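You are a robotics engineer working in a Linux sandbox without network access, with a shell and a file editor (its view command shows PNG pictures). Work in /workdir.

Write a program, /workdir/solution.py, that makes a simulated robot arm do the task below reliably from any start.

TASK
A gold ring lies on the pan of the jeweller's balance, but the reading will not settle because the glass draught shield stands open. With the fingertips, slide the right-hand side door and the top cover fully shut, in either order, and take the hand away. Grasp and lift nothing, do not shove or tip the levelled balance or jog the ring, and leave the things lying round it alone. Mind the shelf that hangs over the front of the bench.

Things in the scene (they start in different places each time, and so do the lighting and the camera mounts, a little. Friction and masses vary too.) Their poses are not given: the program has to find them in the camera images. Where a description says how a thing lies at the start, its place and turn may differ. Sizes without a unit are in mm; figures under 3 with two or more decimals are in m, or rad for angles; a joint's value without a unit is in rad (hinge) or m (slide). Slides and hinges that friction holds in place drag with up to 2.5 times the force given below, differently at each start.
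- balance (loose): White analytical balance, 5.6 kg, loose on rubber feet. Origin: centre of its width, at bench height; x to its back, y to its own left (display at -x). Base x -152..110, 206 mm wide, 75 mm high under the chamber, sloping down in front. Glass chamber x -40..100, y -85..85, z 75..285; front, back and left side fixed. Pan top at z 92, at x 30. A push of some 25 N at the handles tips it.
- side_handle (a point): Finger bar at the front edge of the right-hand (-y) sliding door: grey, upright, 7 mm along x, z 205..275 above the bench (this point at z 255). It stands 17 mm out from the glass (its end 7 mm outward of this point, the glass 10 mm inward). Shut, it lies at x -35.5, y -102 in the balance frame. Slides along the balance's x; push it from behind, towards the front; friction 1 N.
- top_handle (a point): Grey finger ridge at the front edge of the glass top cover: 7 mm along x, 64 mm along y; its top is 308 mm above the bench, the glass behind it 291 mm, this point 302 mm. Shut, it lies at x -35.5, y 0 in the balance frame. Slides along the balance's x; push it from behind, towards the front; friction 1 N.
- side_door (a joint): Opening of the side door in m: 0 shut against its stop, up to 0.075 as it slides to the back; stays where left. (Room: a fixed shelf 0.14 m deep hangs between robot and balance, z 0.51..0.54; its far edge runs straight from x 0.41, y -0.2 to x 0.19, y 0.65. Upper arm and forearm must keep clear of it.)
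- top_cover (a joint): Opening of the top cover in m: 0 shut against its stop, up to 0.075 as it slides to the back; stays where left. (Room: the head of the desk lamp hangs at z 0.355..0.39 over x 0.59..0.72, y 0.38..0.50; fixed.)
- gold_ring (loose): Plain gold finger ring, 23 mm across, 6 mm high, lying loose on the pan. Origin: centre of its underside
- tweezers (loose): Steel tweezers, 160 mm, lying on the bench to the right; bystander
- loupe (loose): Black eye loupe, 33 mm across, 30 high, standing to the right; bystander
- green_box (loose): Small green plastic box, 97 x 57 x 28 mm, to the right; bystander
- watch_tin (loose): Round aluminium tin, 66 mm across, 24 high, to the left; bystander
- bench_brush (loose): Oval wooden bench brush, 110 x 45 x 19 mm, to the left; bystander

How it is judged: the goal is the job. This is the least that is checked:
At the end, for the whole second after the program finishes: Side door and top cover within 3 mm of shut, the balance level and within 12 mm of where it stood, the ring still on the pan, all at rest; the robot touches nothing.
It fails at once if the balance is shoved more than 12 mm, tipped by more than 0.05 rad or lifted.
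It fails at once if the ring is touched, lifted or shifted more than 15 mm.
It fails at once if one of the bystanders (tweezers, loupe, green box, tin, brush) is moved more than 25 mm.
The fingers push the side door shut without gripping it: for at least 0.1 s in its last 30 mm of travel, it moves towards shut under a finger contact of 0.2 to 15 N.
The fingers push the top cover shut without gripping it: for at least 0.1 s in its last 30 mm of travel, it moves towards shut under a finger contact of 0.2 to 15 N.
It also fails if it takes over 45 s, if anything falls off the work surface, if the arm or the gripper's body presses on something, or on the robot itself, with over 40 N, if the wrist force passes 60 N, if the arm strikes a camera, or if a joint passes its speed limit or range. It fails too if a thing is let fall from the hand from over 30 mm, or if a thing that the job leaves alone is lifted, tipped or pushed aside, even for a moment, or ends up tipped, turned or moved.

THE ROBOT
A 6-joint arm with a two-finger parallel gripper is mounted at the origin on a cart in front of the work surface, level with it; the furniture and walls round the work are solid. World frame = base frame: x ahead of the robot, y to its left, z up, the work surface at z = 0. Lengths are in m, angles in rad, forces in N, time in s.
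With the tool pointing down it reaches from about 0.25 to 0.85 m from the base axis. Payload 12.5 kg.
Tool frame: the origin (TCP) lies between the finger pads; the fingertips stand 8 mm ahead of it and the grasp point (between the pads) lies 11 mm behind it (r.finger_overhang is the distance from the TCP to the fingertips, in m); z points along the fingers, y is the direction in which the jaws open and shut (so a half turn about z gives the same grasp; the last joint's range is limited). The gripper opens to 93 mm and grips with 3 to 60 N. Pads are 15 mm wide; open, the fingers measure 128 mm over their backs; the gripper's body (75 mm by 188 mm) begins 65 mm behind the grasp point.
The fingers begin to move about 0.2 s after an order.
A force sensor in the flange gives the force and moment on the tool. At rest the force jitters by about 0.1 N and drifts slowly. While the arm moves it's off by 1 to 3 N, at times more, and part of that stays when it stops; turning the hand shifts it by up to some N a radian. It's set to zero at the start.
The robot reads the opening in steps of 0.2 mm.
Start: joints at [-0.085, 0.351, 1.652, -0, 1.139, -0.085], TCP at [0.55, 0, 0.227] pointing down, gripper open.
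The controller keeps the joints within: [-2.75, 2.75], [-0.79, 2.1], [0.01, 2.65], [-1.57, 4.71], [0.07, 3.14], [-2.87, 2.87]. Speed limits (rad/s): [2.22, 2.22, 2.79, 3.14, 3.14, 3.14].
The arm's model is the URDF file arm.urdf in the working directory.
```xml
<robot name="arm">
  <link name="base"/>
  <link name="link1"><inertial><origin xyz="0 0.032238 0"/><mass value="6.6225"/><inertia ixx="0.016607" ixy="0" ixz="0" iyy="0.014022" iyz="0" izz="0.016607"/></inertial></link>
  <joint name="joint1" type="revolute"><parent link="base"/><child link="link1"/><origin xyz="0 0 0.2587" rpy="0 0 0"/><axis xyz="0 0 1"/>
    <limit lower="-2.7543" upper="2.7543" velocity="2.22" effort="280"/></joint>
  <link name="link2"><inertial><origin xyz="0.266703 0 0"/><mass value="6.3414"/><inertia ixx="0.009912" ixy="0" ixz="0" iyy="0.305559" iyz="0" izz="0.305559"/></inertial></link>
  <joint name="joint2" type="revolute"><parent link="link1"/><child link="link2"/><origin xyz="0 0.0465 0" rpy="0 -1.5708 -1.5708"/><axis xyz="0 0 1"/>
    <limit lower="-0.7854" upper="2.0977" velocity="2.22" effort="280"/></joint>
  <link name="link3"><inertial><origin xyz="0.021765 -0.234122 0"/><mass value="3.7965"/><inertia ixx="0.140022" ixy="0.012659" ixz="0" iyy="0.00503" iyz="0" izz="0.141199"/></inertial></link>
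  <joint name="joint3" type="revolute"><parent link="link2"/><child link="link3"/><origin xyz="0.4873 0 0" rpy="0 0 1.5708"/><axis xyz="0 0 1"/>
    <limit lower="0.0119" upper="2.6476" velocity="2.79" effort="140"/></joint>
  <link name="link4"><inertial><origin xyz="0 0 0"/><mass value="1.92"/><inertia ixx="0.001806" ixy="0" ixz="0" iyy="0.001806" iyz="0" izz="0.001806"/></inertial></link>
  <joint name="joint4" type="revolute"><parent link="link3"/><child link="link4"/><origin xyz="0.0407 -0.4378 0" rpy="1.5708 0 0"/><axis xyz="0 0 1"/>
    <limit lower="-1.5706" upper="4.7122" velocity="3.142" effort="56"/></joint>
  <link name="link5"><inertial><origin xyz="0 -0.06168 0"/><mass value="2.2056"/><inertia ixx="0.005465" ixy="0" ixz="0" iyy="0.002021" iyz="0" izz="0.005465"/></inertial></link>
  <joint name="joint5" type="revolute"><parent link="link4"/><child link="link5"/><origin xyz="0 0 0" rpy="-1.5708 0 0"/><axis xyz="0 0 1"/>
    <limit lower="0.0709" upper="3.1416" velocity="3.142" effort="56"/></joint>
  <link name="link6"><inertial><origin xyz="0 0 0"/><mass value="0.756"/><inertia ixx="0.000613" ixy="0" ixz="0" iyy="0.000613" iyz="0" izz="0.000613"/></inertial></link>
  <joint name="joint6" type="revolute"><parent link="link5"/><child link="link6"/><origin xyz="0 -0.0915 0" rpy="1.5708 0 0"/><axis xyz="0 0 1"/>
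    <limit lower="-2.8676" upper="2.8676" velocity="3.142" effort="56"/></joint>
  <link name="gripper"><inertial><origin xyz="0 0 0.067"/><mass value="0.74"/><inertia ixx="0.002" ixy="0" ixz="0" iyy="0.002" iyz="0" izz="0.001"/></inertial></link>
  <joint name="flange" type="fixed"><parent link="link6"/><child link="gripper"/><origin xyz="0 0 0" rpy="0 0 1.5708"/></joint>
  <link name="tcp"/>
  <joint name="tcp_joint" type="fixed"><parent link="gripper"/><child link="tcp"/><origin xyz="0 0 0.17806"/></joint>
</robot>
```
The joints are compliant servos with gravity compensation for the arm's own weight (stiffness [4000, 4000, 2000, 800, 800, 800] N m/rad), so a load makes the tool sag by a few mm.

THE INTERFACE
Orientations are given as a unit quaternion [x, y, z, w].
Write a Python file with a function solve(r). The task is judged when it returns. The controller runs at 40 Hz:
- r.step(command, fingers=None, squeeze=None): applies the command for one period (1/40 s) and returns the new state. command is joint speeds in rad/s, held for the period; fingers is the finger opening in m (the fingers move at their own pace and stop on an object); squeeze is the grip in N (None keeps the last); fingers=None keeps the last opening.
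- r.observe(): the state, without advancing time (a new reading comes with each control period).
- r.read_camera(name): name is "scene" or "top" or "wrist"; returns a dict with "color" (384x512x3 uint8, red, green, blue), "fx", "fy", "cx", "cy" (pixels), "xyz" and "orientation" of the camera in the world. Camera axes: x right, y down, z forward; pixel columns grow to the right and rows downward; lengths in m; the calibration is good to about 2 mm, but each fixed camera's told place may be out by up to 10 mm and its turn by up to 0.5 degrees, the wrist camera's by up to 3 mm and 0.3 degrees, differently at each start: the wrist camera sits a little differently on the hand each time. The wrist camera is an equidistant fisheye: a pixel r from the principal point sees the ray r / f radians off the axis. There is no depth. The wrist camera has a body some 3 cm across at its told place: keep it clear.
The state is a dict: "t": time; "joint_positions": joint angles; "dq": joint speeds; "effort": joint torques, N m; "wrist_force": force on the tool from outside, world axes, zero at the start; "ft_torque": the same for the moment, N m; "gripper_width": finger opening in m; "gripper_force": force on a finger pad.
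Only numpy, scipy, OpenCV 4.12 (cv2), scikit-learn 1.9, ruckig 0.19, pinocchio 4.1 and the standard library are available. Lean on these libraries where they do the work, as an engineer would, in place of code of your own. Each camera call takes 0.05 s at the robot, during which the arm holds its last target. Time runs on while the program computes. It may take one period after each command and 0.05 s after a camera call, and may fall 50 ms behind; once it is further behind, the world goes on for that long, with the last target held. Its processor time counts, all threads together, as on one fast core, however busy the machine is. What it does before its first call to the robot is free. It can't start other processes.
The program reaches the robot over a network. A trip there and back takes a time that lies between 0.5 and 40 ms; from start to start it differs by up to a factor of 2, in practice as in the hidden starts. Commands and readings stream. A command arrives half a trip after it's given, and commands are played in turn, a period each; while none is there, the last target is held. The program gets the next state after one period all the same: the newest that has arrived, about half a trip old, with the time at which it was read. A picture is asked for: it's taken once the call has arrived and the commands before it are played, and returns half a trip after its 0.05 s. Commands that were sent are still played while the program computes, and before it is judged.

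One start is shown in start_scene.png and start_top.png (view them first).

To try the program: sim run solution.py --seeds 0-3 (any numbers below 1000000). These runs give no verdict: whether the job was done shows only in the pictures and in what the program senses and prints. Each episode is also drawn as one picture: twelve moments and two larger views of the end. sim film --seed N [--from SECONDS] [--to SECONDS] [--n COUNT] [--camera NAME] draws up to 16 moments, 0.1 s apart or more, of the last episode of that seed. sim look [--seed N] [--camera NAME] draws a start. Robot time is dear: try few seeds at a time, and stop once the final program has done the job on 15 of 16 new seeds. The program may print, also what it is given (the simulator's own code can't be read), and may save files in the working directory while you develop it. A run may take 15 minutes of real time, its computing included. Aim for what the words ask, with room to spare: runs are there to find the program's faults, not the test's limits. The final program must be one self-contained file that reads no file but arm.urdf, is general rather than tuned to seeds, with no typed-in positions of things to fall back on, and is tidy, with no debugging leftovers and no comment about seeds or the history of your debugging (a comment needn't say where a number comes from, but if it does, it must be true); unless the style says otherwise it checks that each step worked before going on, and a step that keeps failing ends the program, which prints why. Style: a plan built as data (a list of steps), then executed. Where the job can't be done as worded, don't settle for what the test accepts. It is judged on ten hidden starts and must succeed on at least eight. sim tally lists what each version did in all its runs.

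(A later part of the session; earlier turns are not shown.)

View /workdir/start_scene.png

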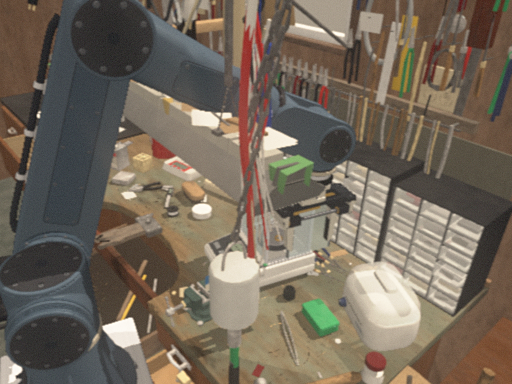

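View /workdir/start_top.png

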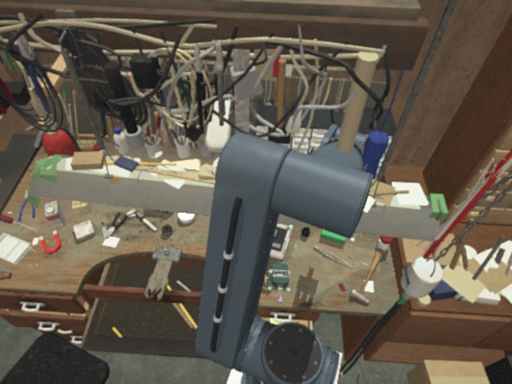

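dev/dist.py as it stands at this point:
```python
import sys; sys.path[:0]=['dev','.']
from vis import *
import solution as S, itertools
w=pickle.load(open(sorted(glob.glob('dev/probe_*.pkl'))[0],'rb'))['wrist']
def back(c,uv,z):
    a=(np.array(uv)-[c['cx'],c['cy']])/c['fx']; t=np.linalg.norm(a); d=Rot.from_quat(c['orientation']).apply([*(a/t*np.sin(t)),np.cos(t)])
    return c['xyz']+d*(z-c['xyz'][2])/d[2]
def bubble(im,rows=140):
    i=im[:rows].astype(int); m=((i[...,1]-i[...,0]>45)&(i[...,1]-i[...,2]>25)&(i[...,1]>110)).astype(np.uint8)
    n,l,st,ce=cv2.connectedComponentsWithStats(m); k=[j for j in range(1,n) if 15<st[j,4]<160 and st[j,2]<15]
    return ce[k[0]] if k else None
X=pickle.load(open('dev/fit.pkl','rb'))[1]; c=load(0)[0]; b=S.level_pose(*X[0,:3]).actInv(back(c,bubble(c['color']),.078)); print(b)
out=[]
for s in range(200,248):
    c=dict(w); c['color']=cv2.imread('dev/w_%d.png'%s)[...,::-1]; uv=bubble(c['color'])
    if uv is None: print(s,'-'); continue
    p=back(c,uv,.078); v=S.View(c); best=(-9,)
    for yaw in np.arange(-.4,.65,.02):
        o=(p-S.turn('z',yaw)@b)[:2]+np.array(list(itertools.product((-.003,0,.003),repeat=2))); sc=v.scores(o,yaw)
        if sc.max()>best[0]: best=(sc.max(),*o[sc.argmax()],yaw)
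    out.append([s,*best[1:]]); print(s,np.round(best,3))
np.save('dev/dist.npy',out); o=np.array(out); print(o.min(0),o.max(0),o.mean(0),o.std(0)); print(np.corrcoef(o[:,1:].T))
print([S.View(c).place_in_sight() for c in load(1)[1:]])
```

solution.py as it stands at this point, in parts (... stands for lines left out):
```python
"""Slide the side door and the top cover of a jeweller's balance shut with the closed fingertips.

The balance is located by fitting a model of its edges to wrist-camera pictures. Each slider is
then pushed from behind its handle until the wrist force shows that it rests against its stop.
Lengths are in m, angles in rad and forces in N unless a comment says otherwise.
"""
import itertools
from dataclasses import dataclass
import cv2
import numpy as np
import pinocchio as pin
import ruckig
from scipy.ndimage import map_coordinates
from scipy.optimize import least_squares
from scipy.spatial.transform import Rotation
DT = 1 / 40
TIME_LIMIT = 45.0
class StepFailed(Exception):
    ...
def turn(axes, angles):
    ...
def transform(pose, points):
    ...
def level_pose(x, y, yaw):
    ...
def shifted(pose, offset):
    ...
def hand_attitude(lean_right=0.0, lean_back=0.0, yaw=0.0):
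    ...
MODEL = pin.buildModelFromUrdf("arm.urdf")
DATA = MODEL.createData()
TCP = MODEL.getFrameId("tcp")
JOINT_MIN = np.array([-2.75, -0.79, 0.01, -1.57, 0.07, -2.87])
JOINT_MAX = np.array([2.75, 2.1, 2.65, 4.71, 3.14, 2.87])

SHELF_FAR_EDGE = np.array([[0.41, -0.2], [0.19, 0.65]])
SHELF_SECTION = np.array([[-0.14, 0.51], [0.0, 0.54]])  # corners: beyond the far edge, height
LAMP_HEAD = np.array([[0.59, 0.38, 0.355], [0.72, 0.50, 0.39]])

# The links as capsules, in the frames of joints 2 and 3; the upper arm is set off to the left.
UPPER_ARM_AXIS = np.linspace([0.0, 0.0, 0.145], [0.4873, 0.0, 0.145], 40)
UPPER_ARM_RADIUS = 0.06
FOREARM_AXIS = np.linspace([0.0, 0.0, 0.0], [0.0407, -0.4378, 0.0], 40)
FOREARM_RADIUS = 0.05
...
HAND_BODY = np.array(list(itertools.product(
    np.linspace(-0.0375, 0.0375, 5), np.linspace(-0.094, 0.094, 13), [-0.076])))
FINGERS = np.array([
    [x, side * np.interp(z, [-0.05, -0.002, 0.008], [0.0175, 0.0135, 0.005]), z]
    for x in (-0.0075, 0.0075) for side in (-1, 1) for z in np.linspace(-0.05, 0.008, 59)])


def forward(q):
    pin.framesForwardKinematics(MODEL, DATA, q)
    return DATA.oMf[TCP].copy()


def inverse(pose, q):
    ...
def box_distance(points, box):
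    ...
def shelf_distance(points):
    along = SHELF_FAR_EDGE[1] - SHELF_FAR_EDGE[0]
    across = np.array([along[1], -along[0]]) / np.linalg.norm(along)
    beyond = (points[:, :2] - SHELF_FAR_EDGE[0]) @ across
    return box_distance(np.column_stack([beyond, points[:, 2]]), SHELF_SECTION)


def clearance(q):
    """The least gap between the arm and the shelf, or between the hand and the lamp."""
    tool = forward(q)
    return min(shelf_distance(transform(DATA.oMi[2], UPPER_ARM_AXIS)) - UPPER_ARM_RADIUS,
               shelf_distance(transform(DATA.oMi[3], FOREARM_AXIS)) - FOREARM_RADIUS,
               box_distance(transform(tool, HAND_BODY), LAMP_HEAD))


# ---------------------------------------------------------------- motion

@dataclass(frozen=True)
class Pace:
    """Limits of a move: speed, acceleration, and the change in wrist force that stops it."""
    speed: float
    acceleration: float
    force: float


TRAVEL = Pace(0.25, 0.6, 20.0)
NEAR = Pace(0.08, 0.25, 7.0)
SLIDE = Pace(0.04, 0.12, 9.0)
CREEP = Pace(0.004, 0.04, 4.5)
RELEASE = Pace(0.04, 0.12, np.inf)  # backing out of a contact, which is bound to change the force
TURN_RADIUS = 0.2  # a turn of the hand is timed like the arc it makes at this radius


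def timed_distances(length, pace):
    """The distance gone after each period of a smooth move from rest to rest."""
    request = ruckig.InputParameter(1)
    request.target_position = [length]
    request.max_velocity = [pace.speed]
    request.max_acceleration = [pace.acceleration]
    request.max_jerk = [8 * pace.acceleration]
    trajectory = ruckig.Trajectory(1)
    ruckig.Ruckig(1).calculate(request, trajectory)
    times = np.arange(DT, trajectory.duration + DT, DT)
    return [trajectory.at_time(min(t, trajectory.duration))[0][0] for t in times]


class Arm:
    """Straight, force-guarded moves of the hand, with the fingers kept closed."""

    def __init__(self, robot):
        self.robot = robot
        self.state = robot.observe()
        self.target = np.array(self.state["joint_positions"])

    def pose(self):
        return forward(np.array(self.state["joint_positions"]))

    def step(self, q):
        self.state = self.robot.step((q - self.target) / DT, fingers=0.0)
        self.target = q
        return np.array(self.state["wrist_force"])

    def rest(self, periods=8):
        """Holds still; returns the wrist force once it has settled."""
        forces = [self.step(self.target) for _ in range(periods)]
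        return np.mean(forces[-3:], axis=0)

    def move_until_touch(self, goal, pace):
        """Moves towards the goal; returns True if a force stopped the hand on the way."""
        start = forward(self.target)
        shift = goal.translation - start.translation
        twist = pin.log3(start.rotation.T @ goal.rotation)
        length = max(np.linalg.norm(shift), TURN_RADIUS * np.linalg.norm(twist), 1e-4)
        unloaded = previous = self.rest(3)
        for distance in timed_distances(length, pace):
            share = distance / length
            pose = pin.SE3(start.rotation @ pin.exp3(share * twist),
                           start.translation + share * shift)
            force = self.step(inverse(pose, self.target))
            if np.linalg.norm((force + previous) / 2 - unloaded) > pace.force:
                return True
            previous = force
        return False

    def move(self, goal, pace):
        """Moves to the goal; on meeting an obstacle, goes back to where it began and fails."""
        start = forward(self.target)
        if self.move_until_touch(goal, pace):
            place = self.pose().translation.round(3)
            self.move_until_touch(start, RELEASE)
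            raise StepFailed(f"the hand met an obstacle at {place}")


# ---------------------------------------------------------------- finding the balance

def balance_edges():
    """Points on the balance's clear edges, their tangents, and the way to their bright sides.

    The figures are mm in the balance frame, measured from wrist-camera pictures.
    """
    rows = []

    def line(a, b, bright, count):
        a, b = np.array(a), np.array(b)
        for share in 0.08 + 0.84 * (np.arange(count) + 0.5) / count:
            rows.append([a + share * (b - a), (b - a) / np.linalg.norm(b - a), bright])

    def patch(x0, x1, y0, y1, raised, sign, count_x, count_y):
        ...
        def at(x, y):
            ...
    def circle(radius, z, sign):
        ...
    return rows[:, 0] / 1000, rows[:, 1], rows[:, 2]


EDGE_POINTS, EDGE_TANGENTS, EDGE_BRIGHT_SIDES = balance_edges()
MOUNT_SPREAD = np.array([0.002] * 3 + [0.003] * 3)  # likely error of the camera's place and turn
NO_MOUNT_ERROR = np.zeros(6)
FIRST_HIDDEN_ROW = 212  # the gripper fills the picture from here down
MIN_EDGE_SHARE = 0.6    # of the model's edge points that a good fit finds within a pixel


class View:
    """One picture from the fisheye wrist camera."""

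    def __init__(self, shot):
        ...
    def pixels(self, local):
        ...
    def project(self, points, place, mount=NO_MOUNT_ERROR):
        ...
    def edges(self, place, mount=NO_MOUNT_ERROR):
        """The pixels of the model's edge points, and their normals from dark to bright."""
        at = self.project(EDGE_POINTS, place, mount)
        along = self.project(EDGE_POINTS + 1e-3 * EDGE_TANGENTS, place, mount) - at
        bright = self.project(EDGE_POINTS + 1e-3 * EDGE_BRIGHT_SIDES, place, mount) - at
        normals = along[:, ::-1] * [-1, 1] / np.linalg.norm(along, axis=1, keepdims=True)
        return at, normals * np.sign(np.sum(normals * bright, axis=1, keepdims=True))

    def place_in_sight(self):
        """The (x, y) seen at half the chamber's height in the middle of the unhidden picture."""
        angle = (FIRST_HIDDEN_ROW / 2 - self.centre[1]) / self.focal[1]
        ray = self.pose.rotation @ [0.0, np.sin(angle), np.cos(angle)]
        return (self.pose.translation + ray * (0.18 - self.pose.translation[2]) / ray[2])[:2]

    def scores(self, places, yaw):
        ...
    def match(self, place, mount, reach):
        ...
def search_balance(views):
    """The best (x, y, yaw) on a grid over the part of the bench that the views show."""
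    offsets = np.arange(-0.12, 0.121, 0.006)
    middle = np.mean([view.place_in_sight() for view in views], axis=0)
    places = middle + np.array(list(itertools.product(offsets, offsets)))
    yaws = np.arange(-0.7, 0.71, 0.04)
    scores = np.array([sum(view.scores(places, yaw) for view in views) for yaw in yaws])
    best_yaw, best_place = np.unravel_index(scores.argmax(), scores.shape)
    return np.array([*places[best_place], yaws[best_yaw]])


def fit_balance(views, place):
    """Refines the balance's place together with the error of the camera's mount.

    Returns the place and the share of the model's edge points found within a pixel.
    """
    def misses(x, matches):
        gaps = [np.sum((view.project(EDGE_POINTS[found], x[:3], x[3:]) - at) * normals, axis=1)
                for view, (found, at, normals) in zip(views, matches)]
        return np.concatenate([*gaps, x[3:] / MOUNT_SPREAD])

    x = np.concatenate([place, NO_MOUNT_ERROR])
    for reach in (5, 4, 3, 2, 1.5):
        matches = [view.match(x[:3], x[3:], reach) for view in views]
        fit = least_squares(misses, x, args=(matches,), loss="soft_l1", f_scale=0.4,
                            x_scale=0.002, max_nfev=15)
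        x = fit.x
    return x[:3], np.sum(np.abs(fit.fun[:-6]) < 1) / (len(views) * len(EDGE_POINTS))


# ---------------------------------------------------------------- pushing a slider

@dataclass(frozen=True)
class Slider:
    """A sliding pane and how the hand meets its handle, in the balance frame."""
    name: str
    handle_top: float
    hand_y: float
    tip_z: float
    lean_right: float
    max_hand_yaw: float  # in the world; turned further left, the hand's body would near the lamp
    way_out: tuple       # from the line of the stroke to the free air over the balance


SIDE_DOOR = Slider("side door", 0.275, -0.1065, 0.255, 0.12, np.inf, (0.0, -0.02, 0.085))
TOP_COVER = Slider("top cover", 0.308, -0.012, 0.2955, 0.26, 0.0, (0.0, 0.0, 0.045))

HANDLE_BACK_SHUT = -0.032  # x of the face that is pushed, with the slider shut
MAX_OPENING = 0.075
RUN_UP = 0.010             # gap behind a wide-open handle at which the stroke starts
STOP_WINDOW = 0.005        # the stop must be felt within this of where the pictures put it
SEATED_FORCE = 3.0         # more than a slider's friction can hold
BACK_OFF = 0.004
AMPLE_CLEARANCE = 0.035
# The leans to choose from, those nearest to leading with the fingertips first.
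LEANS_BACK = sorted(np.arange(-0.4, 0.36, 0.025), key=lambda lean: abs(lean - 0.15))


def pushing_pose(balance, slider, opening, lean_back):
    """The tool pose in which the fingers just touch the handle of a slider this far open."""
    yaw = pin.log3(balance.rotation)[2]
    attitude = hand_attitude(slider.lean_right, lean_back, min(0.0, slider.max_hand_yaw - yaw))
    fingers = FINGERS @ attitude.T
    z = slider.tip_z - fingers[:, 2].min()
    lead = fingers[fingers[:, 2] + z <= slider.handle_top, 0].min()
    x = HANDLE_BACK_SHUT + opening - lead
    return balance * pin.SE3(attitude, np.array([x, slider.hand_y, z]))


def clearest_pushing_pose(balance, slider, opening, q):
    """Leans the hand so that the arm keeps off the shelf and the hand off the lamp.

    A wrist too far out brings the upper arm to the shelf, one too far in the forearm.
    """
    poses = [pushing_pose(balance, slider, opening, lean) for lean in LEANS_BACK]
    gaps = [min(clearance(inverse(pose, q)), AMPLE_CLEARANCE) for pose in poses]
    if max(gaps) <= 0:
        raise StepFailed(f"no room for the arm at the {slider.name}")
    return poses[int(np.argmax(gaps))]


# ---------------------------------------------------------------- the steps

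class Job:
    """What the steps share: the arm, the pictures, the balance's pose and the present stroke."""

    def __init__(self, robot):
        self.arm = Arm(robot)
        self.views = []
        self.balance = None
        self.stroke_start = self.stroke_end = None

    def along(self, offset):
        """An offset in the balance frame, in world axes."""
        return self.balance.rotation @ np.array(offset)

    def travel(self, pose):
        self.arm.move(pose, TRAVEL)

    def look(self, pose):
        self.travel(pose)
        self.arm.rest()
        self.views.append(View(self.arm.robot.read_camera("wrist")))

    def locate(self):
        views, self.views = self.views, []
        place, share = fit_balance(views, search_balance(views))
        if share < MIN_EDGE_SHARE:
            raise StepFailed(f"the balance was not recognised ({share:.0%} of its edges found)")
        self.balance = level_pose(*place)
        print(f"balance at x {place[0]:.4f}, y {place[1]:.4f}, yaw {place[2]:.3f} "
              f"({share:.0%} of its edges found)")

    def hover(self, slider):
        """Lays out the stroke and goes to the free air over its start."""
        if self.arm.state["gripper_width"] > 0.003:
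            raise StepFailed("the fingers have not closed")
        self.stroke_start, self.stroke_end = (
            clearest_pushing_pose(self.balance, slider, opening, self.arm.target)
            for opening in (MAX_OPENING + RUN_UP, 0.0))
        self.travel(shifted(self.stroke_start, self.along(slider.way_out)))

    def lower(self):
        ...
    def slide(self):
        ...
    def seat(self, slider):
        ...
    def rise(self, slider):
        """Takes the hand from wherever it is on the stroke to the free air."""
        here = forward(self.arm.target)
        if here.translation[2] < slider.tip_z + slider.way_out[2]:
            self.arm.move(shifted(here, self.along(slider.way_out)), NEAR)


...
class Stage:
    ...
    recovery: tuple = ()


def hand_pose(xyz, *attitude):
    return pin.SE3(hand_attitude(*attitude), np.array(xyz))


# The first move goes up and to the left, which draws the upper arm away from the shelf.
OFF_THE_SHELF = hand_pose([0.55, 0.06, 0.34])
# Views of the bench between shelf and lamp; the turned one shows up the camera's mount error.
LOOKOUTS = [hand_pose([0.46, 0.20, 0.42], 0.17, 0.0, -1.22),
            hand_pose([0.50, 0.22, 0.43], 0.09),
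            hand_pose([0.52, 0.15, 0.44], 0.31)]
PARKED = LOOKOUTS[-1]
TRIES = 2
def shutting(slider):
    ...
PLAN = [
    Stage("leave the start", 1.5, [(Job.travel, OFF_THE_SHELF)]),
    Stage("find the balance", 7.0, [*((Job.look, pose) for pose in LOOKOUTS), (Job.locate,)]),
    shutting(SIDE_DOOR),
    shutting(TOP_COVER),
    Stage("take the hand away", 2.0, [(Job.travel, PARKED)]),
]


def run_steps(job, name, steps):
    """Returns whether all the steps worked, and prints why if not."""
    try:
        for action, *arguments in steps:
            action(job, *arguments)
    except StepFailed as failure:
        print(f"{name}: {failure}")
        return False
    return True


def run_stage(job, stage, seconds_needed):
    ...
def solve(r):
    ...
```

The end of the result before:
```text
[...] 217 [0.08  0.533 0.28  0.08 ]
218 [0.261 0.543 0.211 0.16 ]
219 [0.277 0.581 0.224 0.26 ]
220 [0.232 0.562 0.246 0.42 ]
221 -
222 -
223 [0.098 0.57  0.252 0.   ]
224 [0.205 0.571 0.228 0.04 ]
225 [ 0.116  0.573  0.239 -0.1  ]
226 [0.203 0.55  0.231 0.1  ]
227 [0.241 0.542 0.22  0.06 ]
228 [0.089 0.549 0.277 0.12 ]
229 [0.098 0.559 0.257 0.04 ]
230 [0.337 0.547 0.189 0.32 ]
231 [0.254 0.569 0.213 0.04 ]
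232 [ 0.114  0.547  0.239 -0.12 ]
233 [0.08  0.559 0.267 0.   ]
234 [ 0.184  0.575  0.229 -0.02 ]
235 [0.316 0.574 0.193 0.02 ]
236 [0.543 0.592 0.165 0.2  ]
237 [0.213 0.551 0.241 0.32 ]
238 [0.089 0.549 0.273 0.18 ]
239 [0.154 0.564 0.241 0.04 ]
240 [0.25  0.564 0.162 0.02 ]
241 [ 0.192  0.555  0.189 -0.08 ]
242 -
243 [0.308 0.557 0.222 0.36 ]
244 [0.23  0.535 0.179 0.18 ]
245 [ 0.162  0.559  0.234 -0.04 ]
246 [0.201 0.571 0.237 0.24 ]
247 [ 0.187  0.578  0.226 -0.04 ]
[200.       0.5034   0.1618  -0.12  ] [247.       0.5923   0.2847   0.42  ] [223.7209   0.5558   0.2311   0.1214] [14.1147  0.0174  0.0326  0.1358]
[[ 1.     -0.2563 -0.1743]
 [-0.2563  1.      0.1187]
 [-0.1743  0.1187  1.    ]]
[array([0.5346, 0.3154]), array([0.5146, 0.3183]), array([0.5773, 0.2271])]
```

```bash
cd /workdir; cat > dev/att2.py <<'E'
import sys; sys.path[:0]=['dev','.']
import solution as S, itertools, pinocchio as pin, numpy as np, kin
np.set_printoptions(precision=3,suppress=True,linewidth=190)
def parts(q,B):
    T=S.forward(q); D=S.DATA; body=S.transform(T,S.HAND_BODY); bb=S.transform(B.inverse(),body); fa=S.transform(D.oMi[3],S.FOREARM_AXIS)
    return np.array([S.shelf_distance(S.transform(D.oMi[2],S.UPPER_ARM_AXIS))-.045,S.shelf_distance(fa)-.05,np.linalg.norm(fa[:,:2]-[.33,-.075],axis=1).min()-.075,S.box_distance(body,S.LAMP_HEAD),
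      min(S.box_distance(bb,np.array([[-.04,-.096,0],[.175,.096,.293]])),S.box_distance(bb,np.array([[-.04,-.032,0],[.045,.032,.308]])))])
PAD=np.array([[x,.0465,z] for x in(-.0075,.0075) for z in np.linspace(-.05,.008,59)])
def pose(B,F,top,y,tz,lr,lb,dy,op):
    A=S.hand_attitude(lr,lb,dy); f=F@A.T; z=tz-f[:,2].min(); lead=f[f[:,2]+z<=top,0].min()
    return B*pin.SE3(A,np.array([-.032+op-lead,y,z]))
def best(B,F,top,y,tz,lr,dy,op):
    r=[]
    for lb in np.arange(-.6,.5,.04):
        p=parts(S.inverse(pose(B,F,top,y,tz,lr,lb,dy,op),kin.Q0),B); r.append((min(p[:4].min(),3*p[4]),lb,p))
    return max(r,key=lambda a:a[0])
print(parts(kin.Q0,S.level_pose(.55,.3,0)))
for x,y,yaw in [(.592,.165,.2),(.6,.16,.4),(.6,.16,-.2),(.581,.224,.26),(.562,.246,.42),(.547,.189,.32),(.564,.162,.02),(.5,.16,-.2),(.5,.25,-.2),(.49,.35,-.2),(.55,.37,.4),(.6,.35,.3),(.55,.37,0)]:
    B=S.level_pose(x,y,yaw); print(x,y,yaw)
    for nm,a in dict(closed=(S.FINGERS,.275,-.1065,.258,.07,0),open=(PAD,.275,-.1065,.258,.07,0),top=(S.FINGERS,.308,-.012,.2955,.26,min(0,-yaw)),top0=(S.FINGERS,.308,0,.2955,0,min(0,-yaw))).items():
        print('   %-7s'%nm,*['| %.3f lean %5.2f %s'%best(B,*a,op) for op in(.083,0)])
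E
python3 dev/att2.py
```

```text
[-0.001  0.009  0.018  0.347  0.167]
0.592 0.165 0.2
   closed  | 0.004 lean -0.52 [0.004 0.017 0.037 0.265 0.003] | 0.021 lean -0.24 [0.021 0.024 0.034 0.277 0.047]
   open    | 0.012 lean -0.32 [0.012 0.014 0.035 0.273 0.022] | 0.023 lean -0.04 [0.027 0.023 0.033 0.286 0.051]
   top     | 0.034 lean -0.48 [0.038 0.034 0.077 0.196 0.019] | 0.044 lean -0.16 [0.044 0.045 0.067 0.213 0.065]
   top0    | 0.046 lean -0.40 [0.046 0.048 0.12  0.164 0.031] | 0.055 lean -0.12 [0.056 0.055 0.113 0.181 0.069]
0.6 0.16 0.4
   closed  | -0.014 lean -0.60 [-0.014  0.017  0.028  0.247  0.   ] | 0.010 lean -0.44 [0.011 0.01  0.014 0.273 0.043]
   open    | -0.003 lean -0.52 [-0.003 -0.003  0.017  0.266  0.008] | 0.014 lean -0.20 [0.015 0.014 0.014 0.288 0.049]
   top     | 0.035 lean -0.48 [0.035 0.036 0.082 0.187 0.019] | 0.041 lean -0.20 [0.041 0.044 0.063 0.22  0.064]
   top0    | 0.046 lean -0.44 [0.049 0.046 0.125 0.155 0.026] | 0.054 lean -0.16 [0.055 0.054 0.109 0.189 0.067]
0.6 0.16 -0.2
   closed  | 0.019 lean -0.40 [0.021 0.019 0.045 0.292 0.012] | 0.027 lean -0.08 [0.028 0.027 0.046 0.288 0.05 ]
   open    | 0.023 lean -0.16 [0.024 0.023 0.045 0.289 0.037] | 0.028 lean  0.12 [0.033 0.028 0.046 0.288 0.044]
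   top     | 0.035 lean -0.44 [0.038 0.035 0.072 0.209 0.026] | 0.046 lean -0.12 [0.047 0.046 0.073 0.209 0.066]
   top0    | 0.044 lean -0.44 [0.044 0.046 0.116 0.177 0.027] | 0.054 lean -0.16 [0.058 0.054 0.119 0.176 0.069]
0.581 0.224 0.26
   closed  | 0.015 lean -0.48 [0.015 0.024 0.071 0.197 0.007] | 0.031 lean -0.20 [0.031 0.031 0.07  0.212 0.047]
   open    | 0.023 lean -0.28 [0.023 0.023 0.07  0.208 0.026] | 0.031 lean  0.04 [0.031 0.034 0.07  0.223 0.049]
   top     | 0.043 lean -0.40 [0.045 0.043 0.112 0.133 0.025] | 0.049 lean -0.12 [0.055 0.049 0.101 0.155 0.065]
   top0    | 0.052 lean -0.36 [0.052 0.052 0.151 0.101 0.035] | 0.057 lean -0.08 [0.061 0.057 0.142 0.123 0.07 ]
0.562 0.246 0.42
   closed  | 0.017 lean -0.48 [0.017 0.027 0.083 0.154 0.007] | 0.032 lean -0.20 [0.032 0.033 0.08  0.177 0.047]
   open    | 0.024 lean -0.28 [0.024 0.025 0.081 0.17  0.026] | 0.033 lean  0.00 [0.038 0.033 0.078 0.196 0.051]
   top     | 0.048 lean -0.32 [0.052 0.048 0.129 0.1   0.032] | 0.051 lean -0.04 [0.055 0.051 0.112 0.135 0.066]
   top0    | 0.055 lean -0.28 [0.056 0.055 0.165 0.069 0.044] | 0.059 lean  0.00 [0.06  0.059 0.151 0.103 0.071]
0.547 0.189 0.32
   closed  | 0.019 lean -0.44 [0.02  0.019 0.052 0.223 0.009] | 0.029 lean -0.12 [0.029 0.029 0.051 0.241 0.049]
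   open    | 0.023 lean -0.20 [0.024 0.023 0.052 0.235 0.033] | 0.028 lean  0.08 [0.033 0.028 0.05  0.255 0.047]
   top     | 0.046 lean -0.28 [0.047 0.046 0.095 0.164 0.036] | 0.047 lean  0.00 [0.05  0.047 0.081 0.191 0.067]
   top0    | 0.055 lean -0.24 [0.056 0.055 0.137 0.132 0.048] | 0.056 lean  0.04 [0.06  0.056 0.124 0.159 0.069]
0.564 0.162 0.02
   closed  | 0.020 lean -0.36 [0.02  0.02  0.04  0.29  0.015] | 0.026 lean -0.04 [0.026 0.027 0.04  0.291 0.05 ]
   open    | 0.022 lean -0.12 [0.022 0.024 0.04  0.291 0.04 ] | 0.028 lean  0.16 [0.03  0.028 0.04  0.292 0.042]
   top     | 0.038 lean -0.36 [0.04  0.038 0.068 0.212 0.034] | 0.045 lean -0.04 [0.045 0.046 0.067 0.214 0.068]
   top0    | 0.050 lean -0.32 [0.051 0.05  0.113 0.179 0.04 ] | 0.054 lean  0.00 [0.054 0.056 0.113 0.181 0.072]
0.5 0.16 -0.2
   closed  | 0.024 lean -0.04 [0.028 0.024 0.034 0.308 0.047] | 0.019 lean  0.28 [0.026 0.019 0.034 0.309 0.023]
   open    | 0.026 lean  0.20 [0.026 0.028 0.033 0.308 0.039] | 0.019 lean  0.48 [0.025 0.019 0.034 0.31  0.019]
   top     | 0.043 lean -0.08 [0.048 0.043 0.062 0.229 0.061] | 0.040 lean  0.28 [0.041 0.04  0.061 0.229 0.049]
   top0    | 0.055 lean -0.08 [0.055 0.055 0.107 0.196 0.064] | 0.052 lean  0.24 [0.054 0.052 0.107 0.196 0.057]
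0.5 0.25 -0.2
   closed  | 0.035 lean  0.04 [0.035 0.036 0.085 0.22  0.047] | 0.028 lean  0.36 [0.031 0.028 0.085 0.222 0.014]
   open    | 0.036 lean  0.24 [0.038 0.036 0.086 0.22  0.037] | 0.025 lean  0.48 [0.046 0.025 0.089 0.224 0.019]
   top     | 0.051 lean  0.00 [0.051 0.052 0.11  0.141 0.068] | 0.046 lean  0.32 [0.051 0.046 0.111 0.141 0.044]
   top0    | 0.058 lean -0.08 [0.063 0.058 0.152 0.108 0.064] | 0.055 lean  0.24 [0.061 0.055 0.152 0.108 0.057]
0.49 0.35 -0.2
   closed  | 0.040 lean  0.08 [0.047 0.04  0.137 0.124 0.043] | 0.031 lean  0.36 [0.05  0.031 0.139 0.131 0.014]
   open    | 0.042 lean  0.32 [0.042 0.042 0.135 0.125 0.031] | 0.029 lean  0.48 [0.065 0.029 0.144 0.137 0.019]
   top     | 0.045 lean  0.04 [0.058 0.055 0.158 0.045 0.069] | 0.045 lean  0.40 [0.049 0.047 0.156 0.045 0.036]
   top0    | 0.017 lean -0.52 [0.133 0.017 0.225 0.018 0.019] | 0.034 lean -0.20 [0.144 0.034 0.227 0.035 0.068]
0.55 0.37 0.4
   closed  | 0.030 lean -0.40 [0.031 0.036 0.148 0.03  0.012] | 0.042 lean -0.12 [0.045 0.042 0.148 0.052 0.049]
   open    | 0.036 lean -0.20 [0.039 0.036 0.148 0.046 0.033] | 0.044 lean  0.12 [0.044 0.044 0.148 0.071 0.044]
   top     | 0.000 lean -0.60 [0.097 0.02  0.198 0.    0.007] | 0.024 lean -0.36 [0.123 0.026 0.189 0.024 0.062]
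   top0    | 0.000 lean -0.60 [0.099 0.023 0.227 0.    0.009] | 0.022 lean -0.44 [0.138 0.022 0.226 0.022 0.057]
0.6 0.35 0.3
   closed  | 0.013 lean -0.48 [0.013 0.035 0.134 0.068 0.007] | 0.037 lean -0.24 [0.037 0.04  0.133 0.084 0.047]
   open    | 0.028 lean -0.32 [0.028 0.032 0.133 0.079 0.022] | 0.040 lean -0.04 [0.044 0.04  0.133 0.098 0.051]
   top     | 0.005 lean -0.20 [0.005 0.054 0.161 0.005 0.043] | 0.030 lean -0.24 [0.071 0.049 0.165 0.03  0.064]
   top0    | 0.000 lean -0.60 [0.064 0.033 0.208 0.    0.008] | 0.007 lean -0.60 [0.123 0.013 0.217 0.007 0.053]
0.55 0.37 0
   closed  | 0.039 lean -0.24 [0.044 0.039 0.152 0.084 0.027] | 0.042 lean  0.08 [0.046 0.042 0.152 0.086 0.043]
   open    | 0.042 lean  0.00 [0.045 0.042 0.152 0.085 0.051] | 0.043 lean  0.28 [0.049 0.043 0.153 0.089 0.034]
   top     | 0.006 lean -0.60 [0.099 0.017 0.186 0.006 0.011] | 0.023 lean -0.36 [0.129 0.023 0.193 0.026 0.062]
   top0    | 0.000 lean -0.60 [0.099 0.024 0.218 0.    0.012] | 0.022 lean -0.44 [0.139 0.022 0.228 0.024 0.063]
```

```bash
cd /workdir; for s in 100 101 102 103; do f=$(sim look --seed $s --camera wrist | sed 's/picture: //'); cp $f dev/w_$s.png; done; sed 's/range(200,248)/range(100,104)/; s/dist.npy/d2.npy/' dev/dist.py > dev/d2.py; python3 dev/d2.py 2>&1 | head -5; for s in 210 213 221 222 242 236; do f=$(sim look --seed $s | sed 's/picture: //'); cp $f dev/s_$s.png; done; python3 - <<'E'
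import cv2,numpy as np
im=[cv2.resize(cv2.imread('/workdir/dev/s_%d.png'%s)[140:320,150:380],None,fx=3,fy=3,interpolation=2) for s in (210,213,221,222,242,236)]
cv2.imwrite('/workdir/dev/m.png',np.vstack([np.hstack(im[i:i+3]) for i in (0,3)]))
E
```

View /workdir/dev/m.png

```text
[-0.0435 -0.0904  0.078 ]
100 -
101 [0.098 0.524 0.268 0.08 ]
102 [ 0.318  0.582  0.2   -0.16 ]
103 [0.134 0.517 0.27  0.22 ]
```

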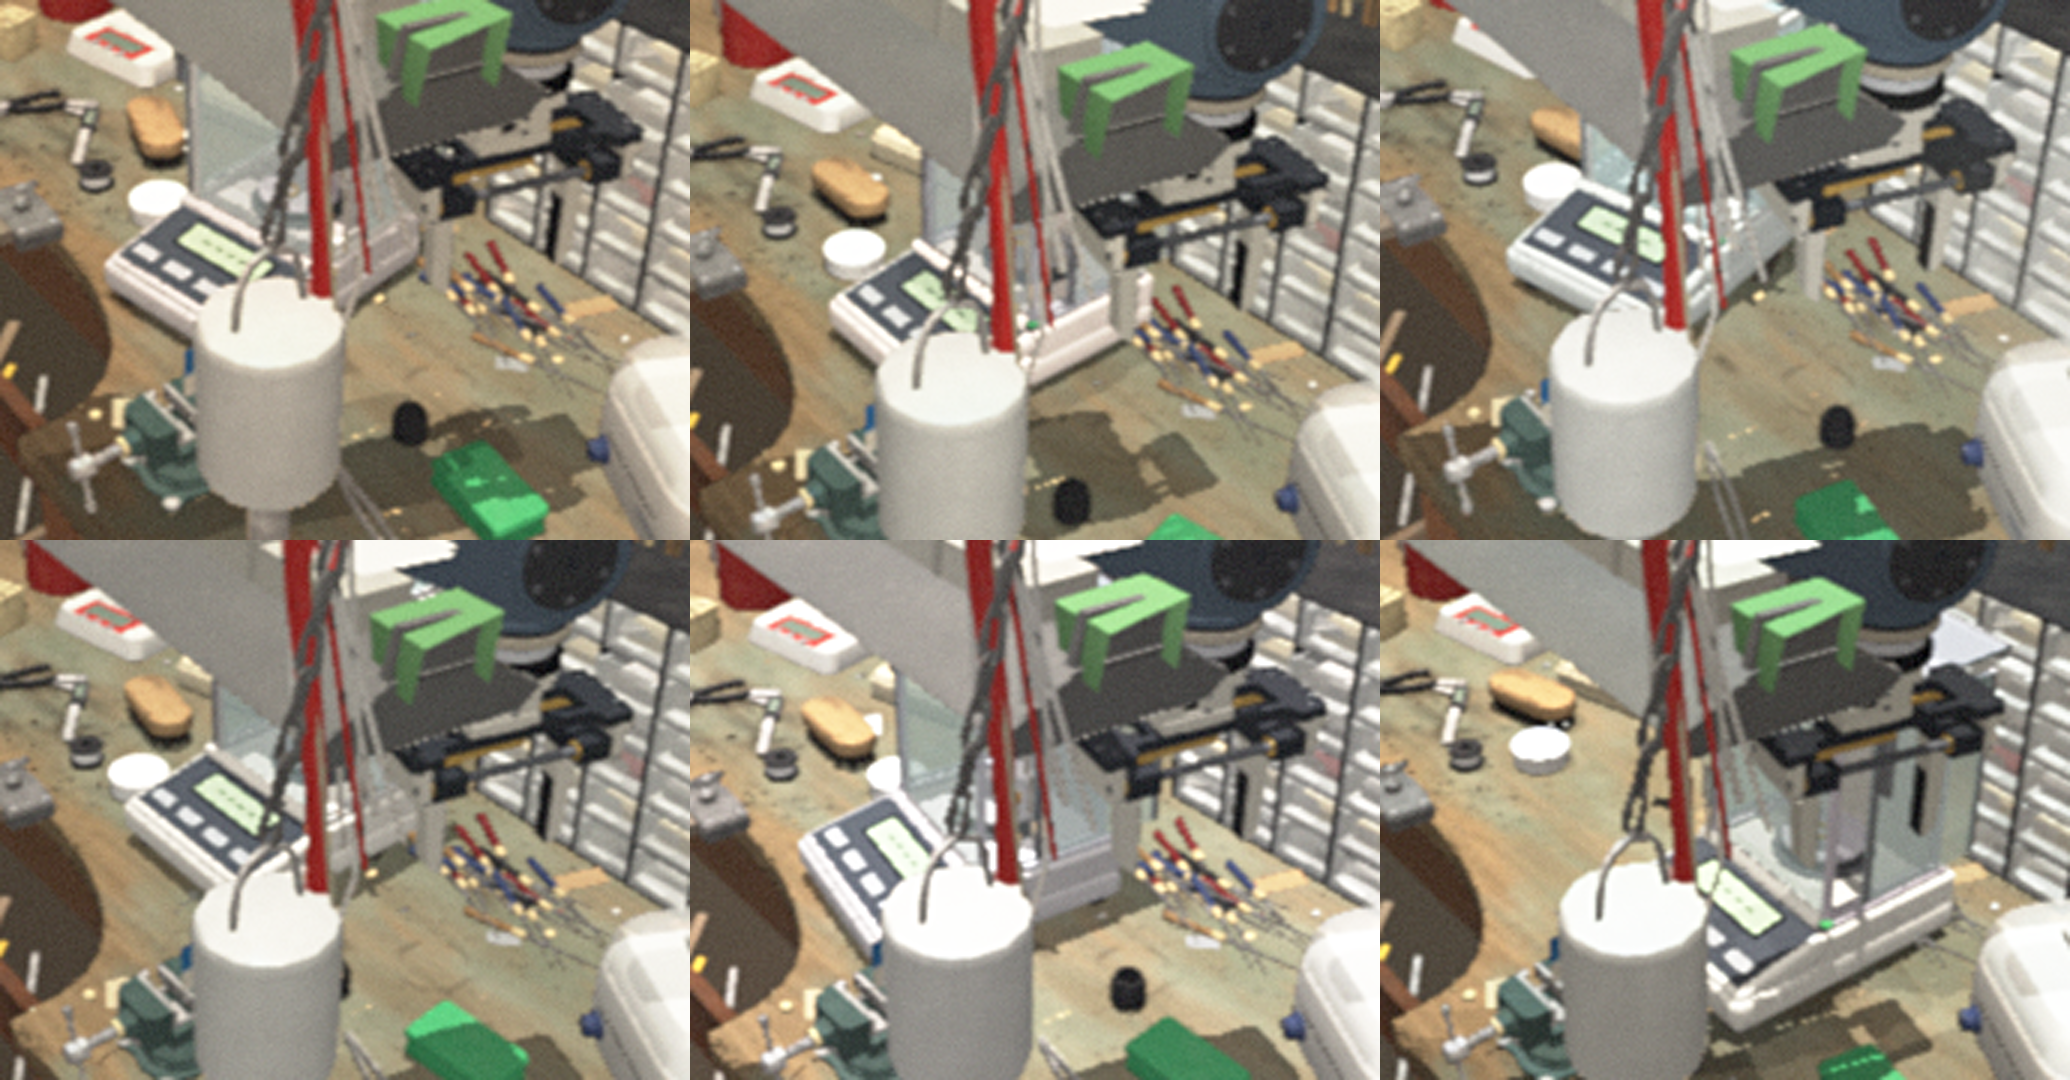

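```bash
cd /workdir; python3 - <<'E'
s=open('/workdir/solution.py').read()
def rep(a,b):
    global s
    assert s.count(a)==1,a
    s=s.replace(a,b)
def between(a,b,new):
    global s
    i=s.index(a); j=s.index(b,i); s=s[:i]+new+s[j:]
rep("shut with the closed fingertips.","shut with the fingertips.")
between("LAMP_HEAD =","def forward(q)",'''SHELF_HANGER = np.array([0.33, -0.075])  # the upright rod at the shelf's right end
SHELF_HANGER_RADIUS = 0.025
LAMP_HEAD = np.array([[0.59, 0.38, 0.355], [0.72, 0.50, 0.39]])
# In the balance frame: the chamber and the top ridge, with all the room that they slide through.
BALANCE_BOXES = np.array([[[-0.04, -0.096, 0.0], [0.175, 0.096, 0.293]],
                          [[-0.04, -0.032, 0.0], [0.045, 0.032, 0.308]]])

# The links as capsules, in the frames of joints 2 and 3. The upper arm is set off to the left;
# its radius is such that the gap to the shelf is about nil in the start pose, which is tight.
UPPER_ARM_AXIS = np.linspace([0.0, 0.0, 0.145], [0.4873, 0.0, 0.145], 40)
UPPER_ARM_RADIUS = 0.045
FOREARM_AXIS = np.linspace([0.0, 0.0, 0.0], [0.0407, -0.4378, 0.0], 40)
FOREARM_RADIUS = 0.05

# In the tool frame: the underside of the gripper's body, the backs of the closed fingers,
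# and the inner face of the rear finger of the open hand.
WIDE_OPEN = 0.093
HAND_BODY = np.array(list(itertools.product(
    np.linspace(-0.0375, 0.0375, 9), np.linspace(-0.094, 0.094, 21), [-0.076])))
FINGER_BACKS = np.array([
    [x, side * np.interp(z, [-0.05, -0.002, 0.008], [0.0175, 0.0135, 0.005]), z]
    for x in (-0.0075, 0.0075) for side in (-1, 1) for z in np.linspace(-0.05, 0.008, 59)])
REAR_PAD = np.array(list(itertools.product(
    [-0.0075, 0.0075], [WIDE_OPEN / 2], np.linspace(-0.05, 0.008, 59))))


''')
between("def clearance(q)","# ---------------------------------------------------------------- motion",'''def clearance(q, balance):
    """The least gap from the arm to the shelf, and from the hand's body to lamp and balance."""
    body = transform(forward(q), HAND_BODY)
    upper_arm = transform(DATA.oMi[2], UPPER_ARM_AXIS)
    forearm = transform(DATA.oMi[3], FOREARM_AXIS)
    to_hanger = np.linalg.norm(forearm[:, :2] - SHELF_HANGER, axis=1).min() - SHELF_HANGER_RADIUS
    return min(shelf_distance(upper_arm) - UPPER_ARM_RADIUS,
               min(shelf_distance(forearm), to_hanger) - FOREARM_RADIUS,
               box_distance(body, LAMP_HEAD),
               *(box_distance(transform(balance.inverse(), body), box) for box in BALANCE_BOXES))


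''')
rep("moves of the hand, with the fingers kept closed.","moves of the hand.")
rep('''        self.target = np.array(self.state["joint_positions"])
''','''        self.target = np.array(self.state["joint_positions"])
        self.jaws = 0.0
''')
rep("fingers=0.0)","fingers=self.jaws)")
rep('''    def move_until_touch(self''','''    def await_jaws(self):
        for _ in range(round(2.0 / DT)):
            if abs(self.state["gripper_width"] - self.jaws) < 0.001:
                return
            self.step(self.target)
        raise StepFailed(f"the jaws did not reach {1000 * self.jaws:.0f} mm")

    def move_until_touch(self''')
rep("# of the model's edge points that a good fit finds within a pixel","# of the edge points in sight that a good fit finds within a pixel")
rep('''    def place_in_sight''','''    def count_in_sight(self, place):
        at = self.project(EDGE_POINTS, place)
        return np.all((at >= 0) & (at < self.grey.shape[::-1]), axis=1).sum()

    def place_in_sight''')
rep("np.arange(-0.12, 0.121, 0.006)","np.arange(-0.15, 0.151, 0.006)")
rep("yaws = np.arange(-0.7, 0.71, 0.04)","yaws = np.arctan2(middle[1], middle[0]) + np.arange(-1.0, 0.5, 0.04)  # display to the robot")
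rep("the share of the model's edge points found within a pixel.","the share of the edge points in sight that were found within a pixel.")
rep('''    return x[:3], np.sum(np.abs(fit.fun[:-6]) < 1) / (len(views) * len(EDGE_POINTS))
''','''    in_sight = max(sum(view.count_in_sight(x[:3]) for view in views), len(EDGE_POINTS))
    return x[:3], np.sum(np.abs(fit.fun[:-6]) < 1) / in_sight
''')
between("@dataclass(frozen=True)\nclass Slider","# ---------------------------------------------------------------- the steps",'''@dataclass(frozen=True)
class Posture:
    """A way to hold the hand for a push."""
    jaws: float
    pusher: np.ndarray       # the finger surface that meets the handle
    lean_right: float
    max_yaw: float = np.inf  # in the world; up to this the hand is square to the balance


@dataclass(frozen=True)
class Slider:
    """A sliding pane and how the hand meets its handle, in the balance frame."""
    name: str
    handle_top: float
    hand_y: float
    tip_z: float
    way_out: tuple   # from the line of the stroke to the free air over the balance
    postures: tuple  # in order of preference


@dataclass(frozen=True)
class Stroke:
    jaws: float
    start: pin.SE3
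    end: pin.SE3  # with the slider shut
    clearance: float


# Pushing with one fingertip of the open hand keeps the wrist closer in, for a far balance.
SIDE_DOOR = Slider("side door", 0.275, -0.1065, 0.257, (0.0, -0.02, 0.095),
                   (Posture(0.0, FINGER_BACKS, 0.1), Posture(WIDE_OPEN, REAR_PAD, 0.08)))
# Leaning and turning to the right keeps the hand's body from the lamp.
TOP_COVER = Slider("top cover", 0.308, -0.008, 0.2955, (0.0, 0.0, 0.055),
                   (Posture(0.0, FINGER_BACKS, 0.2, 0.0), Posture(0.0, FINGER_BACKS, 0.55, -0.2)))

HANDLE_BACK_SHUT = -0.032  # x of the face that is pushed, with the slider shut
MAX_OPENING = 0.075
RUN_UP = 0.009             # gap behind the handle, at its widest opening, where the stroke starts
STOP_WINDOW = 0.005        # the stop must be felt within this of where the pictures put it
SEATED_FORCE = 3.0         # more than a slider's friction can hold
BACK_OFF = 0.004
FAIR_CLEARANCE = 0.016     # with this, a posture is good enough
AMPLE_CLEARANCE = 0.035    # beyond this, more room is no reason to lean further
# The leans to choose from, those nearest to leading with the fingertips first.
LEANS_BACK = sorted(np.arange(-0.51, 0.4, 0.03), key=lambda lean: abs(lean - 0.15))


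def pushing_pose(balance, slider, posture, opening, lean_back):
    """The tool pose in which the finger just touches the handle of a slider this far open."""
    yaw = min(0.0, posture.max_yaw - pin.log3(balance.rotation)[2])
    attitude = hand_attitude(posture.lean_right, lean_back, yaw)
    pusher = posture.pusher @ attitude.T
    z = slider.tip_z - pusher[:, 2].min()
    lead = pusher[pusher[:, 2] + z <= slider.handle_top, 0].min()
    x = HANDLE_BACK_SHUT + opening - lead
    return balance * pin.SE3(attitude, np.array([x, slider.hand_y, z]))


def clearest_pushing_pose(balance, slider, posture, opening, q):
    """The pushing pose whose lean leaves the most room, and that room.

    A wrist too far out brings the upper arm to the shelf, one too far in the forearm.
    """
    poses = [pushing_pose(balance, slider, posture, opening, lean) for lean in LEANS_BACK]
    gaps = [min(clearance(inverse(pose, q), balance), AMPLE_CLEARANCE) for pose in poses]
    return poses[int(np.argmax(gaps))], max(gaps)


def plan_stroke(balance, slider, widest, q):
    """A stroke from behind the widest opening to shut, in the first posture with fair room."""
    strokes = []
    for posture in slider.postures:
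        start, start_gap = clearest_pushing_pose(balance, slider, posture, widest + RUN_UP, q)
        end, end_gap = clearest_pushing_pose(balance, slider, posture, 0.0, q)
        strokes.append(Stroke(posture.jaws, start, end, min(start_gap, end_gap)))
        if strokes[-1].clearance >= FAIR_CLEARANCE:
            break
    stroke = max(strokes, key=lambda candidate: candidate.clearance)
    if stroke.clearance <= 0:
        raise StepFailed(f"no room for the arm at the {slider.name}")
    return stroke


''')
between("        self.balance = None\n","    def along",'''        self.place = self.balance = self.stroke = None
        self.widest = {slider.name: MAX_OPENING for slider in (SIDE_DOOR, TOP_COVER)}

''')
between("    def locate(self)","    def seat(",'''    def look_over_balance(self, relative_pose):
        self.look(self.balance * relative_pose)

    def forget_views(self):
        self.views = []

    def search(self):
        self.place = search_balance(self.views)

    def fit(self):
        self.place, share = fit_balance(self.views, self.place)
        if share < MIN_EDGE_SHARE:
            raise StepFailed(f"the balance was not recognised ({share:.0%} of its edges found)")
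        self.balance = level_pose(*self.place)
        print("balance at x {:.4f}, y {:.4f}, yaw {:.3f}".format(*self.place),
              f"({share:.0%} of its edges found in {len(self.views)} views)")

    def hover(self, slider):
        """Lays out the stroke, sets the jaws for it and goes to the free air over its start."""
        self.stroke = plan_stroke(self.balance, slider, self.widest[slider.name], self.arm.target)
        print(f"{slider.name}: jaws at {1000 * self.stroke.jaws:.0f} mm, "
              f"{1000 * self.stroke.clearance:.0f} mm of room")
        self.arm.jaws = self.stroke.jaws
        self.travel(shifted(self.stroke.start, self.along(slider.way_out)))
        self.arm.await_jaws()

    def lower(self):
        self.arm.move(self.stroke.start, NEAR)

    def slide(self, slider):
        """Pushes the handle, wherever it is met, to just short of the stop."""
        self.arm.move(shifted(self.stroke.end, self.along([STOP_WINDOW, 0, 0])), SLIDE)
        self.widest[slider.name] = 2 * STOP_WINDOW

''')
s=s.replace("self.stroke_end","self.stroke.end")
rep('''        if here.translation[2] < slider.tip_z + slider.way_out[2]:
''','''        if here.translation[2] < slider.tip_z + slider.way_out[2] / 2:
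''')
between("# The first move goes up","def run_steps",'''# The first move goes up and a little to the left, which draws the upper arm from the shelf.
RAISED = hand_pose([0.54, 0.015, 0.345])
# Views of the bench between shelf and lamp; turning the hand shows up the camera's mount error.
TURNED_LOOKOUT = hand_pose([0.47, 0.19, 0.43], 0.12, 0.0, -1.22)
SIDE_LOOKOUT = hand_pose([0.52, 0.15, 0.44], 0.31)
OVERHEAD = hand_pose([-0.035, -0.07, 0.43], 0.09)  # in the balance frame
TRIES = 2


def shutting(slider):
    steps = [(Job.hover, slider), (Job.lower,), (Job.slide, slider), (Job.seat, slider),
             (Job.rise, slider)]
    return Stage(f"shut the {slider.name}", 10.0, steps, recovery=((Job.rise, slider),))


PLAN = [
    Stage("leave the start", 1.5, [(Job.travel, RAISED)]),
    Stage("find the balance", 7.0,
          [(Job.look, TURNED_LOOKOUT), (Job.look, SIDE_LOOKOUT), (Job.search,), (Job.fit,),
           (Job.look_over_balance, OVERHEAD), (Job.fit,)],
          recovery=((Job.forget_views,),)),
    shutting(SIDE_DOOR),
    shutting(TOP_COVER),
    Stage("take the hand away", 2.0, [(Job.travel, SIDE_LOOKOUT)]),
]


''')
open('/workdir/solution.py','w').write(s)
E
cat > dev/off2.py <<'E'
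import sys,time; sys.path[:0]=['dev','.']
import solution as S, itertools, pinocchio as pin, numpy as np, kin
np.set_printoptions(precision=0,suppress=True,linewidth=200)
def path(a,b,q):
    out=[]
    for s in np.linspace(0,1,16):
        T=pin.SE3(a.rotation@pin.exp3(s*pin.log3(a.rotation.T@b.rotation)),a.translation+s*(b.translation-a.translation)); q=S.inverse(T,q); out.append(q)
    return out
CAM=np.array([[.067,.015,-.1585]])
CH=np.array([[-.04,-.096,.278],[.1,.096,.293]]); GL=np.array([[-.04,-.092,0],[.175,.092,.291]]); RID=S.BALANCE_BOXES[1]; BAR=np.array([[-.04,-.109,.205],[.043,-.09,.275]])
def parts(q,B,jaws,kind):
    T=S.forward(q); D=S.DATA; body=S.transform(T,S.HAND_BODY); bb=S.transform(B.inverse(),body); fa=S.transform(D.oMi[3],S.FOREARM_AXIS)
    F=S.FINGER_BACKS.copy(); I=F*[1,0,1]; sg=np.sign(F[:,1]); F=np.vstack([F,I]); F[:,1]+=np.r_[sg,sg]*jaws/2; F=S.transform(B.actInv(T),F)
    boxes=[CH,GL]+([RID,BAR] if kind=='free' else [])
    top=S.transform(T,np.vstack([S.HAND_BODY,S.HAND_BODY-[0,0,.06]])); cam=S.transform(T,CAM)
    return [S.shelf_distance(S.transform(D.oMi[2],S.UPPER_ARM_AXIS))-.045,S.shelf_distance(fa)-.05,np.linalg.norm(fa[:,:2]-S.SHELF_HANGER,axis=1).min()-.075,S.box_distance(top,S.LAMP_HEAD),
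      min(S.box_distance(bb,b) for b in S.BALANCE_BOXES),S.shelf_distance(top),min(S.box_distance(cam,S.LAMP_HEAD),S.shelf_distance(cam))-.025,min(S.box_distance(F,b) for b in boxes) if kind=='free' else 1,min(S.box_distance(F,b) for b in boxes)]
C=[tuple(r[1:]) for r in np.load('dev/dist.npy')]
nreal=len(C)
C+=[(r*np.cos(b),r*np.sin(b),b-.33+d) for r,b,d in itertools.product((.56,.65),(.26,.45,.64),(-.3,.3))]
print('upper fore rod lamp body-bal body-shelf cam finger-free finger-any')
R=[];nopen=0
for i,(x,y,yaw) in enumerate(C):
    B=S.level_pose(x,y,yaw); q=kin.Q0; P=[(S.RAISED,0,'free'),(S.TURNED_LOOKOUT,0,'free'),(S.SIDE_LOOKOUT,0,'free'),(B*S.OVERHEAD,0,'free')]; L=[]; j=0; t=time.process_time()
    try:
      for sl in (S.SIDE_DOOR,S.TOP_COVER):
        k=S.plan_stroke(B,sl,.075,q); w=B.rotation@sl.way_out; j=max(j,k.jaws)
        P+=[(S.shifted(k.start,w),j,'free'),(k.start,k.jaws,'n'),(k.end,k.jaws,'n'),(S.shifted(k.end,w),k.jaws,'n')]; L+=[k.jaws*1000,*[np.degrees(np.arcsin(-(B.rotation.T@p.rotation)[0,2])) for p in(k.start,k.end)]]
        f=S.transform(B.actInv(k.end),S.FINGER_BACKS); f=f[f[:,2]<=.308]
    except S.StepFailed as e: print('%.3f %.3f %.2f'%(x,y,yaw),e); continue
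    t=time.process_time()-t
    P.append((S.SIDE_LOOKOUT,0,'free')); r=[]
    for (a,_,_),(b,j,kind) in zip(P,P[1:]):
        qs=path(a,b,q); q=qs[-1]; r+=[parts(k,B,j,kind) for k in qs]
    if i<nreal: R.append(np.min(r,0)); nopen+=L[0]>0
    if i>=nreal or min(np.min(r,0)[:7])<.016: print('%.3f %.3f %5.2f'%(x,y,yaw),np.min(r,0)*1000,np.round(L),'ridge y %.0f'%(1000*f[f[:,0].argmin(),1]),'%.2fs'%t)
    if i==nreal-1: print('REAL min',np.min(R,0)*1000,'open',nopen,'of',nreal)
E
OMP_NUM_THREADS=1 python3 dev/off2.py
```

```text
upper fore rod lamp body-bal body-shelf cam finger-free finger-any
0.592 0.165  0.20 [ 11.  13.  20. 187.  20.  69. 167.  26.   2.] [ 93. -19.  -2.   0. -22.  -7.] ridge y -13 0.07s
REAL min [11. 13. 20. 70. 17. 54. 77. 26.  2.] open 13 of 43
0.541 0.144 -0.37 [ 22.  18.   9. 197.  30.  42. 168.  42.   2.] [ 0. -7. 12.  0. -7.  8.] ridge y -16 0.04s
0.541 0.144  0.23 [ 19.  16.  11. 197.  34.  55. 144.  33.   2.] [ 93. -10.   7.   0. -14.   2.] ridge y -13 0.06s
0.504 0.244 -0.18 [ 35.  24.  27. 136.  27.  38. 123.  42.   2.] [ 0.  0. 14.  0.  3.  8.] ridge y -16 0.04s
0.504 0.244  0.42 [26. 35. 27. 94. 27. 69. 92. 42.  2.] [  0. -14.   2.   0.  -3.   3.] ridge y -10 0.04s
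0.449 0.334  0.01 [36. 23. 27. 34. 23. 21. 87. 42.  2.] [  0.   9.  15.   0. -12.   8.] ridge y -16 0.04s
0.449 0.334  0.61 [36. 27. 27. 23. 27. 65. 81. 42.  2.] [  0. -14.   9.   0. -21.   0.] ridge y -7 0.04s
0.628 0.167 -0.37 [ 24.  24.  27. 171.  27.  69. 174.  24.   2.] [ 93. -10.   7.   0. -24.  -7.] ridge y -16 0.07s
0.628 0.167 0.23 no room for the arm at the side door
0.585 0.283 -0.18 [28. 38. 27. 83. 27. 69. 85. 42.  2.] [  0. -14.   2.   0. -15.   3.] ridge y -16 0.05s
0.585 0.283  0.42 [20. 25. 27. 55. 18. 69. 67. 29.  2.] [ 93. -21.  -3.   0. -20.  -5.] ridge y -10 0.06s
0.521 0.388  0.01 [36. 13. 27. 12. 16. 69. 37. 42.  2.] [  0.  -5.   9.   0. -27.   9.] ridge y -12 0.07s
0.521 0.388  0.61 [36.  4. 27.  1.  2. 69. 63. 20.  2.] [ 93. -22.   9.   0. -42. -11.] ridge y -3 0.09s
```

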